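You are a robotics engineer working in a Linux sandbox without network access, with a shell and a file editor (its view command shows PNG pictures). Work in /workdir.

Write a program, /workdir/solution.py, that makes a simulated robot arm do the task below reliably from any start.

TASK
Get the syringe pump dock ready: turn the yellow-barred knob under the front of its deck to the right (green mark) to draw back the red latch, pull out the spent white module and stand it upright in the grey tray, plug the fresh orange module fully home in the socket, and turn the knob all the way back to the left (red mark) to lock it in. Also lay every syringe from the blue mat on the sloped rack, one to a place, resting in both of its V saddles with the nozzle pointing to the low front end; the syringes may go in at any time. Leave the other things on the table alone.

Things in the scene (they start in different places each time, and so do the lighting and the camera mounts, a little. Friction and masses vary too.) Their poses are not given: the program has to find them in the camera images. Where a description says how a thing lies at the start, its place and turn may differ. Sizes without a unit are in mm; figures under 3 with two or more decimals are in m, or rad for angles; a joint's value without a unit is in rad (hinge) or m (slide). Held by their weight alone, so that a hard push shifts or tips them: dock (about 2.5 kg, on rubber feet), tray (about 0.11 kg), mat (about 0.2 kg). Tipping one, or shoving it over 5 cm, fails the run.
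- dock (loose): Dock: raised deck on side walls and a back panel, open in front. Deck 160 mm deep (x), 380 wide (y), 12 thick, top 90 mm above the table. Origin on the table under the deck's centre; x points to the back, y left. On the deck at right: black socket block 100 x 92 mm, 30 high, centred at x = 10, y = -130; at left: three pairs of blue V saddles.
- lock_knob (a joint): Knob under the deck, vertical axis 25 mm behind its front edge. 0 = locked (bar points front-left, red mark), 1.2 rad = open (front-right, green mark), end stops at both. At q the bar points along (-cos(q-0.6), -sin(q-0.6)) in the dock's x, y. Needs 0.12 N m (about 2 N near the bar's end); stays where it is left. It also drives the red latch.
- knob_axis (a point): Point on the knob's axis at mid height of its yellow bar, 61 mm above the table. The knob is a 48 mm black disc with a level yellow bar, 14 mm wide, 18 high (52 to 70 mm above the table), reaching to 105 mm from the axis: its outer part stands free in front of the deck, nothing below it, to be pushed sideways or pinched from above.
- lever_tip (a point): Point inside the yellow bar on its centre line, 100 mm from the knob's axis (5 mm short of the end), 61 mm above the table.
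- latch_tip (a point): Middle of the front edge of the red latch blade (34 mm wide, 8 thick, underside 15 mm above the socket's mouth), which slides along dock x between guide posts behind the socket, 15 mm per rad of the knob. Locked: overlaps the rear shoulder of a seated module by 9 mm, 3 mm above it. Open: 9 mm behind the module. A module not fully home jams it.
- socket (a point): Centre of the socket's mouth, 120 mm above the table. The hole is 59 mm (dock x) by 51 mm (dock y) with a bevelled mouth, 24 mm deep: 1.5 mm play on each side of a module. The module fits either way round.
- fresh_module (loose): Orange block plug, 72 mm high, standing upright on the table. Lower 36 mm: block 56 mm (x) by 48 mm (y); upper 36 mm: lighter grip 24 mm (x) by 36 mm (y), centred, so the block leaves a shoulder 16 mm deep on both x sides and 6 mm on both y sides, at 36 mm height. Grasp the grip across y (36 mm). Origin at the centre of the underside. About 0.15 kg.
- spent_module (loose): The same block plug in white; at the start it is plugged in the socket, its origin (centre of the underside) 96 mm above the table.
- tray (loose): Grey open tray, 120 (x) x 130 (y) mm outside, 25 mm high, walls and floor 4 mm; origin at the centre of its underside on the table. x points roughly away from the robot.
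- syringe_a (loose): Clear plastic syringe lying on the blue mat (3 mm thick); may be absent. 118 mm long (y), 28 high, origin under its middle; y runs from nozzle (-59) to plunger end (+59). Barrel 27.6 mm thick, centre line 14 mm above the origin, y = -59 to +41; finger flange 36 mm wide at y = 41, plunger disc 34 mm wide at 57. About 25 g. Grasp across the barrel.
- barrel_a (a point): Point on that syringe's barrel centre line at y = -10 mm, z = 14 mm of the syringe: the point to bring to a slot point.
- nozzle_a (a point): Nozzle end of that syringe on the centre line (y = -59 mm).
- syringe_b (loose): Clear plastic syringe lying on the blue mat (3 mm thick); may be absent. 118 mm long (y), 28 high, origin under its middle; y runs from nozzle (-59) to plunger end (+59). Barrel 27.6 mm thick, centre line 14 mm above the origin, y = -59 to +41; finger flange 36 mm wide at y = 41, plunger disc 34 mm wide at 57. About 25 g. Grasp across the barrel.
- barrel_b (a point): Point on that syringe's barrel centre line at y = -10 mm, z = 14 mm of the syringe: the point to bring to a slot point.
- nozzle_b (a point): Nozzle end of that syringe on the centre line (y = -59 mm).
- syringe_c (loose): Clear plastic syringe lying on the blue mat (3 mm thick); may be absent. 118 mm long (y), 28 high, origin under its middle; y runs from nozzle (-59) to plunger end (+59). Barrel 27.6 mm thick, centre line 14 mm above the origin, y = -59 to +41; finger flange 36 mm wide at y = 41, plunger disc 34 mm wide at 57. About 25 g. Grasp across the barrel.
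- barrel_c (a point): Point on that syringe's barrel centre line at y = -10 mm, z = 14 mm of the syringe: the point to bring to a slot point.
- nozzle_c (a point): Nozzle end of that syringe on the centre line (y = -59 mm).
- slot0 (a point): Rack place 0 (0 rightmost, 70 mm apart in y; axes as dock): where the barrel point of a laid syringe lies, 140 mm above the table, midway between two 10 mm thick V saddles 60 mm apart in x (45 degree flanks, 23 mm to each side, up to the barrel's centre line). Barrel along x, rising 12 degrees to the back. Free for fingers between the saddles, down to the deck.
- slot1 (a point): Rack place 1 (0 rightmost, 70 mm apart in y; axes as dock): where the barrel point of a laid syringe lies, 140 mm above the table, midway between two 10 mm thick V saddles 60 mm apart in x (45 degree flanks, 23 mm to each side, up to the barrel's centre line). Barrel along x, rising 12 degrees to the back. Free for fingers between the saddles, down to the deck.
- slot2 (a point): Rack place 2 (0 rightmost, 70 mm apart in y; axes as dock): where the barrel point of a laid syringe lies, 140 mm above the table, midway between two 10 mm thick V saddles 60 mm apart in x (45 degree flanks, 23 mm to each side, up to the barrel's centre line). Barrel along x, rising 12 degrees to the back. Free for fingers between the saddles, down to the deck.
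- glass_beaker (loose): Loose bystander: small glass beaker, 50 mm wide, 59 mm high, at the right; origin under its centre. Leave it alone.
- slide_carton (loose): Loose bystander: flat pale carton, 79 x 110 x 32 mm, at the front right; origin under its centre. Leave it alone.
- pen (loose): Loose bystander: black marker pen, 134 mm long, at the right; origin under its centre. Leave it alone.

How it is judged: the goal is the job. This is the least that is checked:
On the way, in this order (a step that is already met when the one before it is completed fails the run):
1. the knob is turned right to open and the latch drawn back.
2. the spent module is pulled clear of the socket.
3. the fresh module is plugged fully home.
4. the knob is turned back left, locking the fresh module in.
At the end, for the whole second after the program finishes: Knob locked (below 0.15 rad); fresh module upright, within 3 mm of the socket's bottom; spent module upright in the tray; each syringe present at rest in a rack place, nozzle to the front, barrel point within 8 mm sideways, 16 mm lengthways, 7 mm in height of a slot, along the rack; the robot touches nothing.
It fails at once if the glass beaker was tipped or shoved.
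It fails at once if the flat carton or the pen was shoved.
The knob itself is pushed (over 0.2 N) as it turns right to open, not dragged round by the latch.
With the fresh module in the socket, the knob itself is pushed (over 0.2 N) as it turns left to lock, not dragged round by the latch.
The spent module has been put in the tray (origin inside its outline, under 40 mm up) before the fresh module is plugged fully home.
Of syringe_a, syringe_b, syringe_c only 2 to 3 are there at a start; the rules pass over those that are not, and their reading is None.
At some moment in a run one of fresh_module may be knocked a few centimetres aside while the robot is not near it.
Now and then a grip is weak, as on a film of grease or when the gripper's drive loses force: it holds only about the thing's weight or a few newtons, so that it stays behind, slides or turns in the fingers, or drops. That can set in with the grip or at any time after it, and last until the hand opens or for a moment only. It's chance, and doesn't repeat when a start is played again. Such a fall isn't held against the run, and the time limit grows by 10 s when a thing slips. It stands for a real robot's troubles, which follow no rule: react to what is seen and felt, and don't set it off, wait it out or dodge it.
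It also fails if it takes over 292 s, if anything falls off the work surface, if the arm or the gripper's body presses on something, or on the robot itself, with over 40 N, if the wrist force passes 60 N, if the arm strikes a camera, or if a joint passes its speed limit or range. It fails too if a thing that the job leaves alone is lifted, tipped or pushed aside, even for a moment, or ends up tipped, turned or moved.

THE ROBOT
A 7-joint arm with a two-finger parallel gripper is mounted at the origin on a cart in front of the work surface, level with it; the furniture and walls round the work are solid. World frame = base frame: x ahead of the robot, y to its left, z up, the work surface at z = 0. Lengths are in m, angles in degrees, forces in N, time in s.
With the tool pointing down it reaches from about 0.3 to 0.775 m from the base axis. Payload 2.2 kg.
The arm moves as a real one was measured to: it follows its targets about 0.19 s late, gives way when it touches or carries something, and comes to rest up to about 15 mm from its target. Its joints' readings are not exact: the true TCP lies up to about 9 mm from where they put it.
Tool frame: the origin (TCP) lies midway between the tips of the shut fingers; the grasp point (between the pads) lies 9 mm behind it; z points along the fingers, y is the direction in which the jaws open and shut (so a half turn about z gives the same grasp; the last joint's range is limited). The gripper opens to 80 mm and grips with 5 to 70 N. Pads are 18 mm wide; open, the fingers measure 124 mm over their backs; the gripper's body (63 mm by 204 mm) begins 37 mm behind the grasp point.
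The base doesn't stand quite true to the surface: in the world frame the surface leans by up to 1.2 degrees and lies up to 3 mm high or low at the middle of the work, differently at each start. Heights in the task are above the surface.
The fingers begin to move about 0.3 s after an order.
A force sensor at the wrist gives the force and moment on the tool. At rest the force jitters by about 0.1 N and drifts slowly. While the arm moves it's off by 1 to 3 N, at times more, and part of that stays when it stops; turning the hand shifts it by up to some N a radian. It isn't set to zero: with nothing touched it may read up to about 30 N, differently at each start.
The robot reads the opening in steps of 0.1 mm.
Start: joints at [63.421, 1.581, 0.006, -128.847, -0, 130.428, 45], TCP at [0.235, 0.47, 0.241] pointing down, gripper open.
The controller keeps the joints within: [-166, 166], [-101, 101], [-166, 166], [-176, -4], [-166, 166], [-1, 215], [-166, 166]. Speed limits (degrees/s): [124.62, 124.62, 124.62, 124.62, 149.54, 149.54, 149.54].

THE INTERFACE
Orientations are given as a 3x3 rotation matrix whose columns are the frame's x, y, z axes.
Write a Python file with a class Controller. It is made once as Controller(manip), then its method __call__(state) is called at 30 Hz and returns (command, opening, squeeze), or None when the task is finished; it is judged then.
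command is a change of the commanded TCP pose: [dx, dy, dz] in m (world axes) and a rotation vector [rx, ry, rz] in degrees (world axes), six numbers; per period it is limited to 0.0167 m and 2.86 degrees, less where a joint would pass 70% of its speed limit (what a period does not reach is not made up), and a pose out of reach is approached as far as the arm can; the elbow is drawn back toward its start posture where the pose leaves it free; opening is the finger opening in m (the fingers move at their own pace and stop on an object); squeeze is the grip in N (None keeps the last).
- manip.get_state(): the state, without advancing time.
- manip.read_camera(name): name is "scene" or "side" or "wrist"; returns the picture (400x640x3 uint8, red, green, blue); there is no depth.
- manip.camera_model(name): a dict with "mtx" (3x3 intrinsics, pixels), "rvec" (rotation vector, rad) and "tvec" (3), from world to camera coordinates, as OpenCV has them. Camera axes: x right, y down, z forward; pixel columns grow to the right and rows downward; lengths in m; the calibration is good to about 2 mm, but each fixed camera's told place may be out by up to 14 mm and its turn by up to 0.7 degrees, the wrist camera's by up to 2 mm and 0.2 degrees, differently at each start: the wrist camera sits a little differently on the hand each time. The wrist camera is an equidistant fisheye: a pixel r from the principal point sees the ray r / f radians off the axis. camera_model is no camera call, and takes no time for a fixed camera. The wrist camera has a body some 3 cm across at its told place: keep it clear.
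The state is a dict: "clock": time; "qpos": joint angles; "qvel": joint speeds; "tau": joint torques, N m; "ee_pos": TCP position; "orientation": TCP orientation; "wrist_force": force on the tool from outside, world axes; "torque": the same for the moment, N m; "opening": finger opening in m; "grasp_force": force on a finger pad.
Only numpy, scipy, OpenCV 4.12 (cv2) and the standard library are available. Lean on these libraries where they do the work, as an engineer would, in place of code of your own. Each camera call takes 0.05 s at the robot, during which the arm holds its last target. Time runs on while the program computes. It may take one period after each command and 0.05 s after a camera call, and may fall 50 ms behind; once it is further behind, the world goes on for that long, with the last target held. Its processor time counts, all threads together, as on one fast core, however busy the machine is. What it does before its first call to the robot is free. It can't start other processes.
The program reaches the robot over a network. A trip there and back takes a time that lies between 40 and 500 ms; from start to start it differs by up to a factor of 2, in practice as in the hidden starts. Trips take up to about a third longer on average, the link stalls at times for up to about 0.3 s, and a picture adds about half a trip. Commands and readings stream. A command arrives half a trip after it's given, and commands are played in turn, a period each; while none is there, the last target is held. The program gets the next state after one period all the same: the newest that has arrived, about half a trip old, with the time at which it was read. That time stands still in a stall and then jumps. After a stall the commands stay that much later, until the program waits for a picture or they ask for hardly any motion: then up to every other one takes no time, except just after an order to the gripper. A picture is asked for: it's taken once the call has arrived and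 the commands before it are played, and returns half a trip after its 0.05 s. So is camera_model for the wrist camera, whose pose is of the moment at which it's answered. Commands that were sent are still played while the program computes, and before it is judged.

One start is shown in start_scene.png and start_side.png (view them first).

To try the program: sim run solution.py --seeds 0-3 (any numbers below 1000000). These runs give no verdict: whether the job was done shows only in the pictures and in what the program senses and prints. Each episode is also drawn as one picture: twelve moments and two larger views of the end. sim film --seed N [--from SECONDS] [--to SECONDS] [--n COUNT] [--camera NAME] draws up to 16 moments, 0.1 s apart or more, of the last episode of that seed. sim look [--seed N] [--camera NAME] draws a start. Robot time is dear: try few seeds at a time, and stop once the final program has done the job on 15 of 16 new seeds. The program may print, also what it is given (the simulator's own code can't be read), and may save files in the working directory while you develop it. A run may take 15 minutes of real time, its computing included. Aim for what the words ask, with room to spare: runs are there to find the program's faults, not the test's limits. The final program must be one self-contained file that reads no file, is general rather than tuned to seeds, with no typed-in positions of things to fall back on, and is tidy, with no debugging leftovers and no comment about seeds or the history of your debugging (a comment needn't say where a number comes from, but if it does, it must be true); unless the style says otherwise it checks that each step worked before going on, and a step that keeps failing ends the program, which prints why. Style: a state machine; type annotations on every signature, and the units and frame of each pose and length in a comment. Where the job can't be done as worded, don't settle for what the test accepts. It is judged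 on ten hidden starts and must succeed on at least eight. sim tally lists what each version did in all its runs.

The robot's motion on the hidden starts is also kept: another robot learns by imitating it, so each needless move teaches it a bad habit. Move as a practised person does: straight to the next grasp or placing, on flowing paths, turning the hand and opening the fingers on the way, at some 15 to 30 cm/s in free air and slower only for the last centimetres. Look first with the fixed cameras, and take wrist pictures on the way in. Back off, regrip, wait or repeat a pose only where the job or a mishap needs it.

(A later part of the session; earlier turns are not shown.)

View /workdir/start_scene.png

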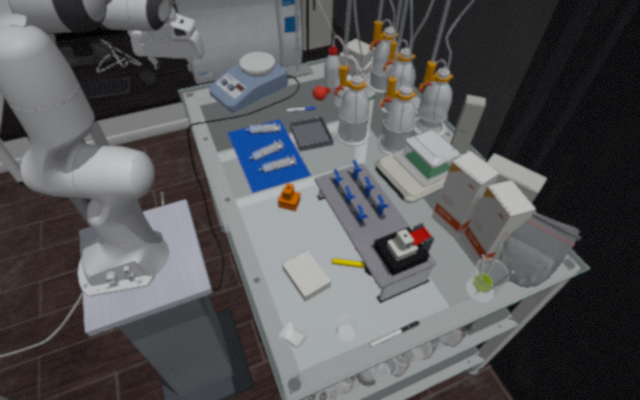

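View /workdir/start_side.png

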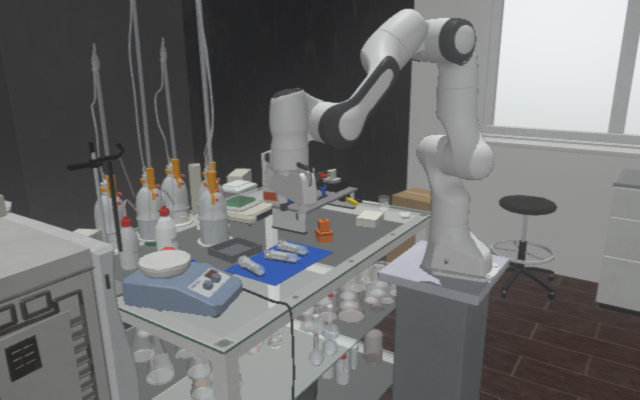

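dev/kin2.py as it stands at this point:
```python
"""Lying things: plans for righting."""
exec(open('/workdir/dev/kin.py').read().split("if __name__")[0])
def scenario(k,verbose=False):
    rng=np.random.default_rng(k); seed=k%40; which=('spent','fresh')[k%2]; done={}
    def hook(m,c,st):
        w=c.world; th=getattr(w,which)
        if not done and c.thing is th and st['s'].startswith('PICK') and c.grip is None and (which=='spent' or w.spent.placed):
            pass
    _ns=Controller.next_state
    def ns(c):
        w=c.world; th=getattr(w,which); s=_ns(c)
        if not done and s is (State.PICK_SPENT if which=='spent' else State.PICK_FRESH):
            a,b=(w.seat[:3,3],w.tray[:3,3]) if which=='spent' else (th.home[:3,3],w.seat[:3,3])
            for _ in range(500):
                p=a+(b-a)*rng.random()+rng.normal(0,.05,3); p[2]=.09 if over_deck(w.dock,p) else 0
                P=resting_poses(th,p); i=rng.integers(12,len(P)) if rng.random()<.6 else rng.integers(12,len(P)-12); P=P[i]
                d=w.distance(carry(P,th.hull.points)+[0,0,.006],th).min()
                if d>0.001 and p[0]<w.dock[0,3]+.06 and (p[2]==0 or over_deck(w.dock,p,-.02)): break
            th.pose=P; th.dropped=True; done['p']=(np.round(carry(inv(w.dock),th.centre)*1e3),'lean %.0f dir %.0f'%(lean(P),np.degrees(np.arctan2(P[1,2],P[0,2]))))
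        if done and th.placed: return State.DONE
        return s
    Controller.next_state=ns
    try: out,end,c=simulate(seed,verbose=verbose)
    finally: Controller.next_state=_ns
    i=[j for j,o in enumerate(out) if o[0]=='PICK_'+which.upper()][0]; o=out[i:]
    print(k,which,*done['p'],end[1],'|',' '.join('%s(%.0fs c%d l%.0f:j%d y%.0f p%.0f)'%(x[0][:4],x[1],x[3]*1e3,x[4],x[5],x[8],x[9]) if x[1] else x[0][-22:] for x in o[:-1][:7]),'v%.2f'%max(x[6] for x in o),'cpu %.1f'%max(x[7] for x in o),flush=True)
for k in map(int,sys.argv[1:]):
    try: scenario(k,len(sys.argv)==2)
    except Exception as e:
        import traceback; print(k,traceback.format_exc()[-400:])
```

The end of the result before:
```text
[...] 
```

```bash
cd /workdir && export OMP_NUM_THREADS=1; sed -i 's/resting_poses(th,p)/resting_poses(th,p,15)/' dev/kin2.py; (python3 dev/kin2.py 0 1 2 > /tmp/a.txt 2>&1 & python3 dev/kin2.py 3 4 5 > /tmp/b.txt 2>&1 & python3 dev/kin2.py 6 7 8 > /tmp/c.txt 2>&1 & python3 dev/kin2.py 9 10 11 > /tmp/d.txt 2>&1 & wait); cut -c1-330 /tmp/[abcd].txt
```

```bash
cd /workdir && sim run solution.py --seeds 100-103 2>&1 | tail -150
```

```text
0 spent [ 21. 255.  23.] lean 90 dir 105 DONE | PICK(7s c-4 l33:j7 y195 p0) SET_(4s c-2 l32:j7 y180 p0) PICK(6s c4 l51:j4 y90 p30) SET_(5s c2 l46:j4 y90 p-60) PICK(6s c14 l44:j4 y180 p0) v0.52 cpu 0.3
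1 fresh [-103.   87.   27.] lean 90 dir 120 DONE | PICK(8s c3 l14:j4 y30 p-60) SET_(7s c-1 l10:j4 y0 p30) PICK(6s c6 l16:j4 y90 p30) SET_(5s c-5 l14:j4 y90 p-60) PICK(6s c-5 l14:j4 y0 p0) v0.57 cpu 0.3
2 spent [ 29. 251.  34.] lean 180 dir 150 DONE | PICK(7s c-5 l-37:j7 y-30 p-60) SET_(8s c-5 l-37:j7 y90 p30) PICK(4s c3 l35:j4 y90 p0) SET_(6s c2 l24:j7 y-90 p-0) PICK(7s c7 l21:j7 y90 p30) SET_(7s c-5 l25:j4 y180 p-60) PICK(5s c0 l25:j4 y180 p0) v0.53 cpu 1.7
3 fresh [-241.  103.   28.] lean 90 dir -75 DONE | PICK(6s c8 l17:j4 y105 p-45) SET_(5s c5 l12:j4 y90 p45) PICK(4s c8 l20:j4 y90 p0) v0.53 cpu 0.1
4 spent [ 61. 246.  27.] lean 90 dir -90 DONE | PICK(6s c0 l42:j4 y90 p-15) SET_(7s c2 l-5:j7 y-60 p-15) PICK(7s c10 l-3:j7 y120 p30) SET_(6s c2 l27:j4 y90 p-60) PICK(5s c17 l45:j4 y90 p0) v0.54 cpu 2.6
5 fresh [-102.   21.   28.] lean 90 dir -90 DONE | PICK(5s c-4 l11:j7 y180 p0) SET_(4s c-5 l12:j7 y150 p0) PICK(6s c13 l12:j4 y60 p-45) SET_(7s c5 l14:j4 y120 p45) PICK(5s c6 l19:j4 y120 p0) v0.61 cpu 0.2
6 spent [ 16. 251.  36.] lean 180 dir 120 FAILED | PICK_SPENT is no room to grasp it RECOVER SEAR(7s c-1 l40:j4 y63 p-0) le: it cannot be found RECOVER SEAR(9s c12 l29:j7 y63 p-0) v0.48 cpu 6.5
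7 fresh [-84. -39.  24.] lean 90 dir 90 DONE | PICK(9s c0 l15:j4 y-0 p-45) SET_(7s c-2 l16:j4 y-90 p45) PICK(9s c1 l14:j4 y180 p-30) SET_(7s c4 l10:j4 y90 p60) PICK(5s c14 l10:j4 y90 p0) v0.57 cpu 1.5
8 spent [ 15. 288.  24.] lean 90 dir 135 DONE | PICK(6s c0 l-3:j7 y-45 p-30) SET_(7s c5 l-2:j7 y-120 p60) PICK(6s c6 l8:j4 y-30 p0) v0.55 cpu 0.3
9 fresh [-177.  289.   22.] lean 90 dir -30 DONE | PICK(5s c6 l48:j4 y150 p-30) SET_(6s c3 l27:j4 y120 p60) PICK(6s c17 l25:j4 y30 p0) v0.54 cpu 0.2
10 spent [ 85. 302.  25.] lean 90 dir 90 DONE | PICK(6s c0 l25:j6 y-0 p-30) SET_(8s c2 l25:j6 y180 p-30) PICK(6s c3 l18:j4 y90 p-30) SET_(7s c2 l16:j4 y120 p60) PICK(5s c16 l15:j4 y120 p0) v0.58 cpu 3.7
11 fresh [-129.  129.   37.] lean 180 dir 105 DONE | PICK(8s c8 l19:j4 y15 p-30) SET_(7s c-20 l23:j4 y90 p60) PICK(6s c-13 l20:j4 y0 p0) SET_(4s c5 l21:j4 y-30 p0) PICK(6s c10 l17:j4 y60 p-45) SET_(6s c5 l18:j4 y90 p45) PICK(6s c15 l20:j4 y0 p0) v0.58 cpu 1.2
```

```text
seed 100: ran (73.08 s, 1.71 s of it while the program computed)
  peaks (forces smoothed over 0.04 s; joint_speed as a share of its limit): {'wrist_N': 12.83, 'joint_speed': 0.4}
  printed:
      0.0 s  SURVEY
      4.6 s  OPEN_KNOB
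      7.4 s  PICK_SPENT
     11.2 s  STOW_SPENT
     17.9 s  PICK_FRESH
     25.0 s  PLUG_FRESH
     25.7 s  fresh module: it slipped out of the fingers
     25.7 s  RECOVER
     27.2 s  PICK_FRESH
     31.0 s  PLUG_FRESH
     38.0 s  LOCK_KNOB
     42.6 s  PICK_SYRINGE
     47.3 s  LAY_SYRINGE
     51.5 s  PICK_SYRINGE
     56.4 s  LAY_SYRINGE
     60.7 s  PICK_SYRINGE
     65.8 s  LAY_SYRINGE
     70.2 s  INSPECT
     71.6 s  DONE
seed 101: ran (74.72 s, 1.78 s of it while the program computed)
  peaks (forces smoothed over 0.04 s; joint_speed as a share of its limit): {'wrist_N': 11.47, 'joint_speed': 0.51}
  printed:
      0.0 s  SURVEY
      4.4 s  OPEN_KNOB
      7.3 s  PICK_SPENT
     11.3 s  STOW_SPENT
     18.2 s  PICK_FRESH
     24.2 s  PLUG_FRESH
     31.3 s  LOCK_KNOB
     35.9 s  PICK_SYRINGE
     41.1 s  LAY_SYRINGE
     45.8 s  PICK_SYRINGE
     52.5 s  LAY_SYRINGE
     58.6 s  PICK_SYRINGE
     65.5 s  LAY_SYRINGE
     71.9 s  INSPECT
     73.2 s  DONE
seed 102: ran (70.35 s, 1.2 s of it while the program computed)
  peaks (forces smoothed over 0.04 s; joint_speed as a share of its limit): {'wrist_N': 7.81, 'joint_speed': 0.52}
  printed:
      0.0 s  SURVEY
      4.5 s  OPEN_KNOB
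      7.7 s  PICK_SPENT
     11.5 s  STOW_SPENT
     18.6 s  PICK_FRESH
     24.5 s  PLUG_FRESH
     33.7 s  LOCK_KNOB
     38.3 s  PICK_SYRINGE
     43.8 s  LAY_SYRINGE
     48.6 s  PICK_SYRINGE
     53.4 s  LAY_SYRINGE
     57.7 s  PICK_SYRINGE
     62.2 s  LAY_SYRINGE
     67.4 s  INSPECT
     68.8 s  DONE
seed 103: ran (66.41 s, 1.38 s of it while the program computed)
  peaks (forces smoothed over 0.04 s; joint_speed as a share of its limit): {'wrist_N': 10.04, 'joint_speed': 0.51}
  printed:
      0.0 s  SURVEY
      5.2 s  OPEN_KNOB
      8.4 s  PICK_SPENT
     12.3 s  STOW_SPENT
     19.6 s  PICK_FRESH
     24.3 s  PLUG_FRESH
     33.2 s  LOCK_KNOB
     37.0 s  dock: the knob stopped at 0.26 rad
     37.0 s  RECOVER
     39.5 s  LOCK_KNOB
     42.4 s  PICK_SYRINGE
     48.0 s  LAY_SYRINGE
     52.8 s  PICK_SYRINGE
     58.3 s  LAY_SYRINGE
     63.3 s  INSPECT
     64.9 s  DONE
seed 100 drawn, picture: /workdir/pics/film_27_100.png
seed 101 drawn, picture: /workdir/pics/film_27_101.png
seed 102 drawn, picture: /workdir/pics/film_27_102.png
seed 103 drawn, picture: /workdir/pics/film_27_103.png
4 run
```

View /workdir/pics/film_27_103.png

```bash
cd /workdir && sim tally | tail -30; python3 -c "
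import cv2;print(cv2.imread('pics/film_27_103.png').shape)"
```

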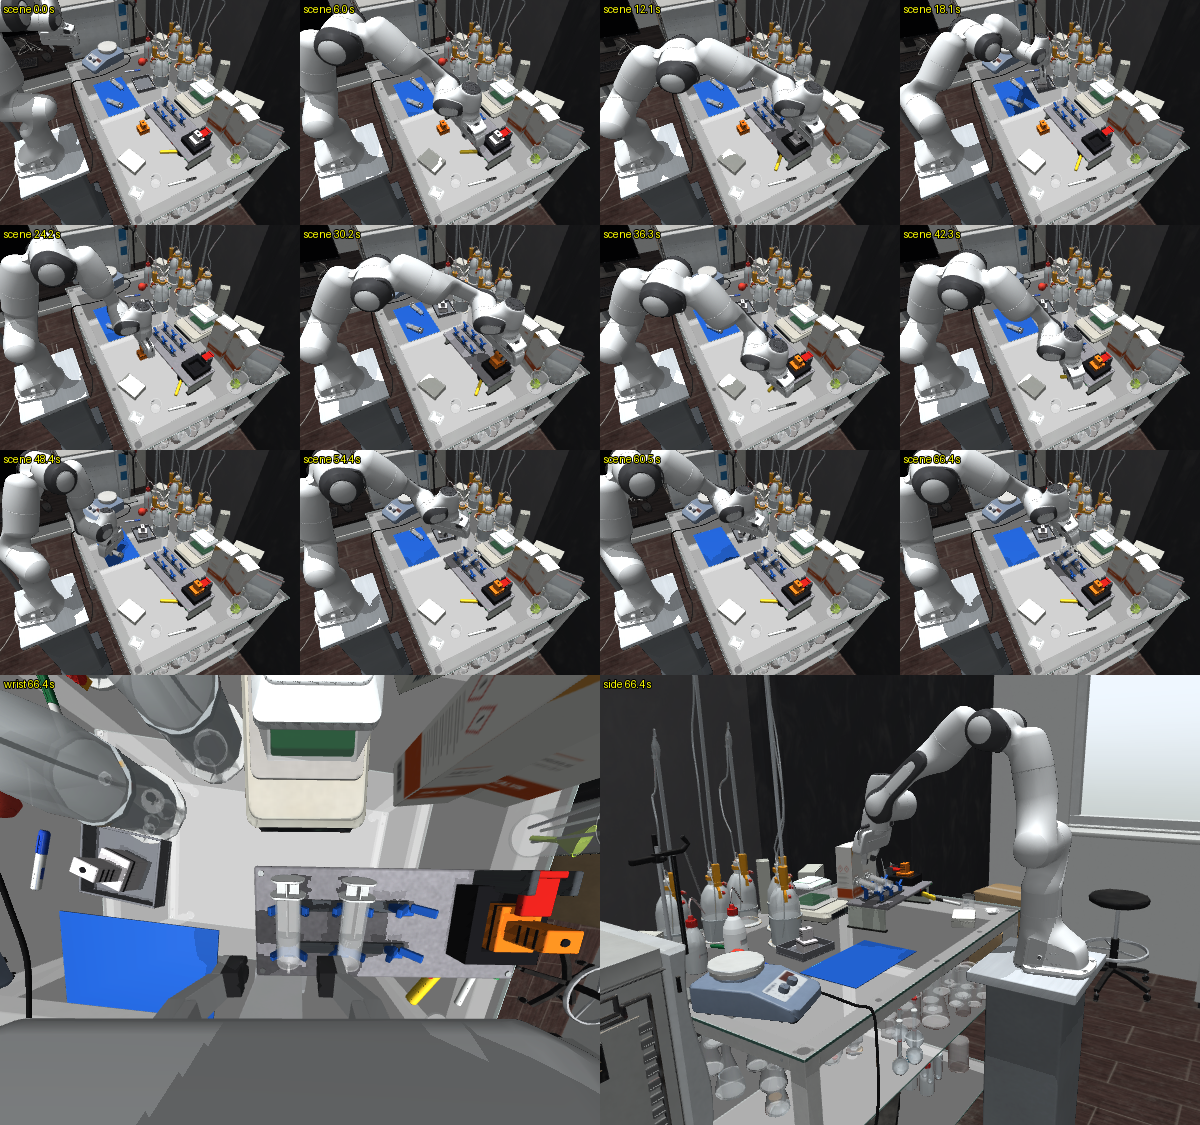

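```text
version 1, dev/probe0.py: 1 runs, on seeds 0; peak wrist force 0 N, highest fall 0 mm, largest shift of a thing to be left alone 0 mm
version 2, dev/probe1.py: 2 runs, on seeds 0,25; peak wrist force 1 N, highest fall 0 mm, largest shift of a thing to be left alone 0 mm
version 3, dev/logged.py: 1 runs, on seeds 0; peak wrist force 16 N, highest fall 0 mm, largest shift of a thing to be left alone 0 mm
version 4, dev/logged.py: 1 runs, on seeds 0; peak wrist force 13 N, highest fall 0 mm, largest shift of a thing to be left alone 0 mm
version 5, dev/logged.py: 1 runs, on seeds 1; peak wrist force 11 N, highest fall 0 mm, largest shift of a thing to be left alone 0 mm
version 6, dev/logged.py: 3 runs, on seeds 2-4; peak wrist force 12 N, highest fall 1 mm, largest shift of a thing to be left alone 12 mm
version 7, dev/logged.py: 3 runs, on seeds 3,16,28; peak wrist force 12 N, highest fall 0 mm, largest shift of a thing to be left alone 0 mm
version 8, dev/logged.py: 2 runs, on seeds 5-6; peak wrist force 15 N, highest fall 29 mm, largest shift of a thing to be left alone 6 mm
version 9, dev/logged.py: 2 runs, on seeds 7,19; peak wrist force 11 N, highest fall 100 mm, largest shift of a thing to be left alone 13 mm
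version 10, dev/logged.py: 3 runs, on seeds 8-9,19; peak wrist force 30 N, highest fall 104 mm, largest shift of a thing to be left alone 3 mm
version 11, dev/logged.py: 4 runs, on seeds 10-12,14; peak wrist force 24 N, highest fall 106 mm, largest shift of a thing to be left alone 17 mm
version 12, solution.py as it stands: 4 runs, on seeds 100-103; peak wrist force 13 N, highest fall 0 mm, largest shift of a thing to be left alone 0 mm
(1125, 1200, 3)
```

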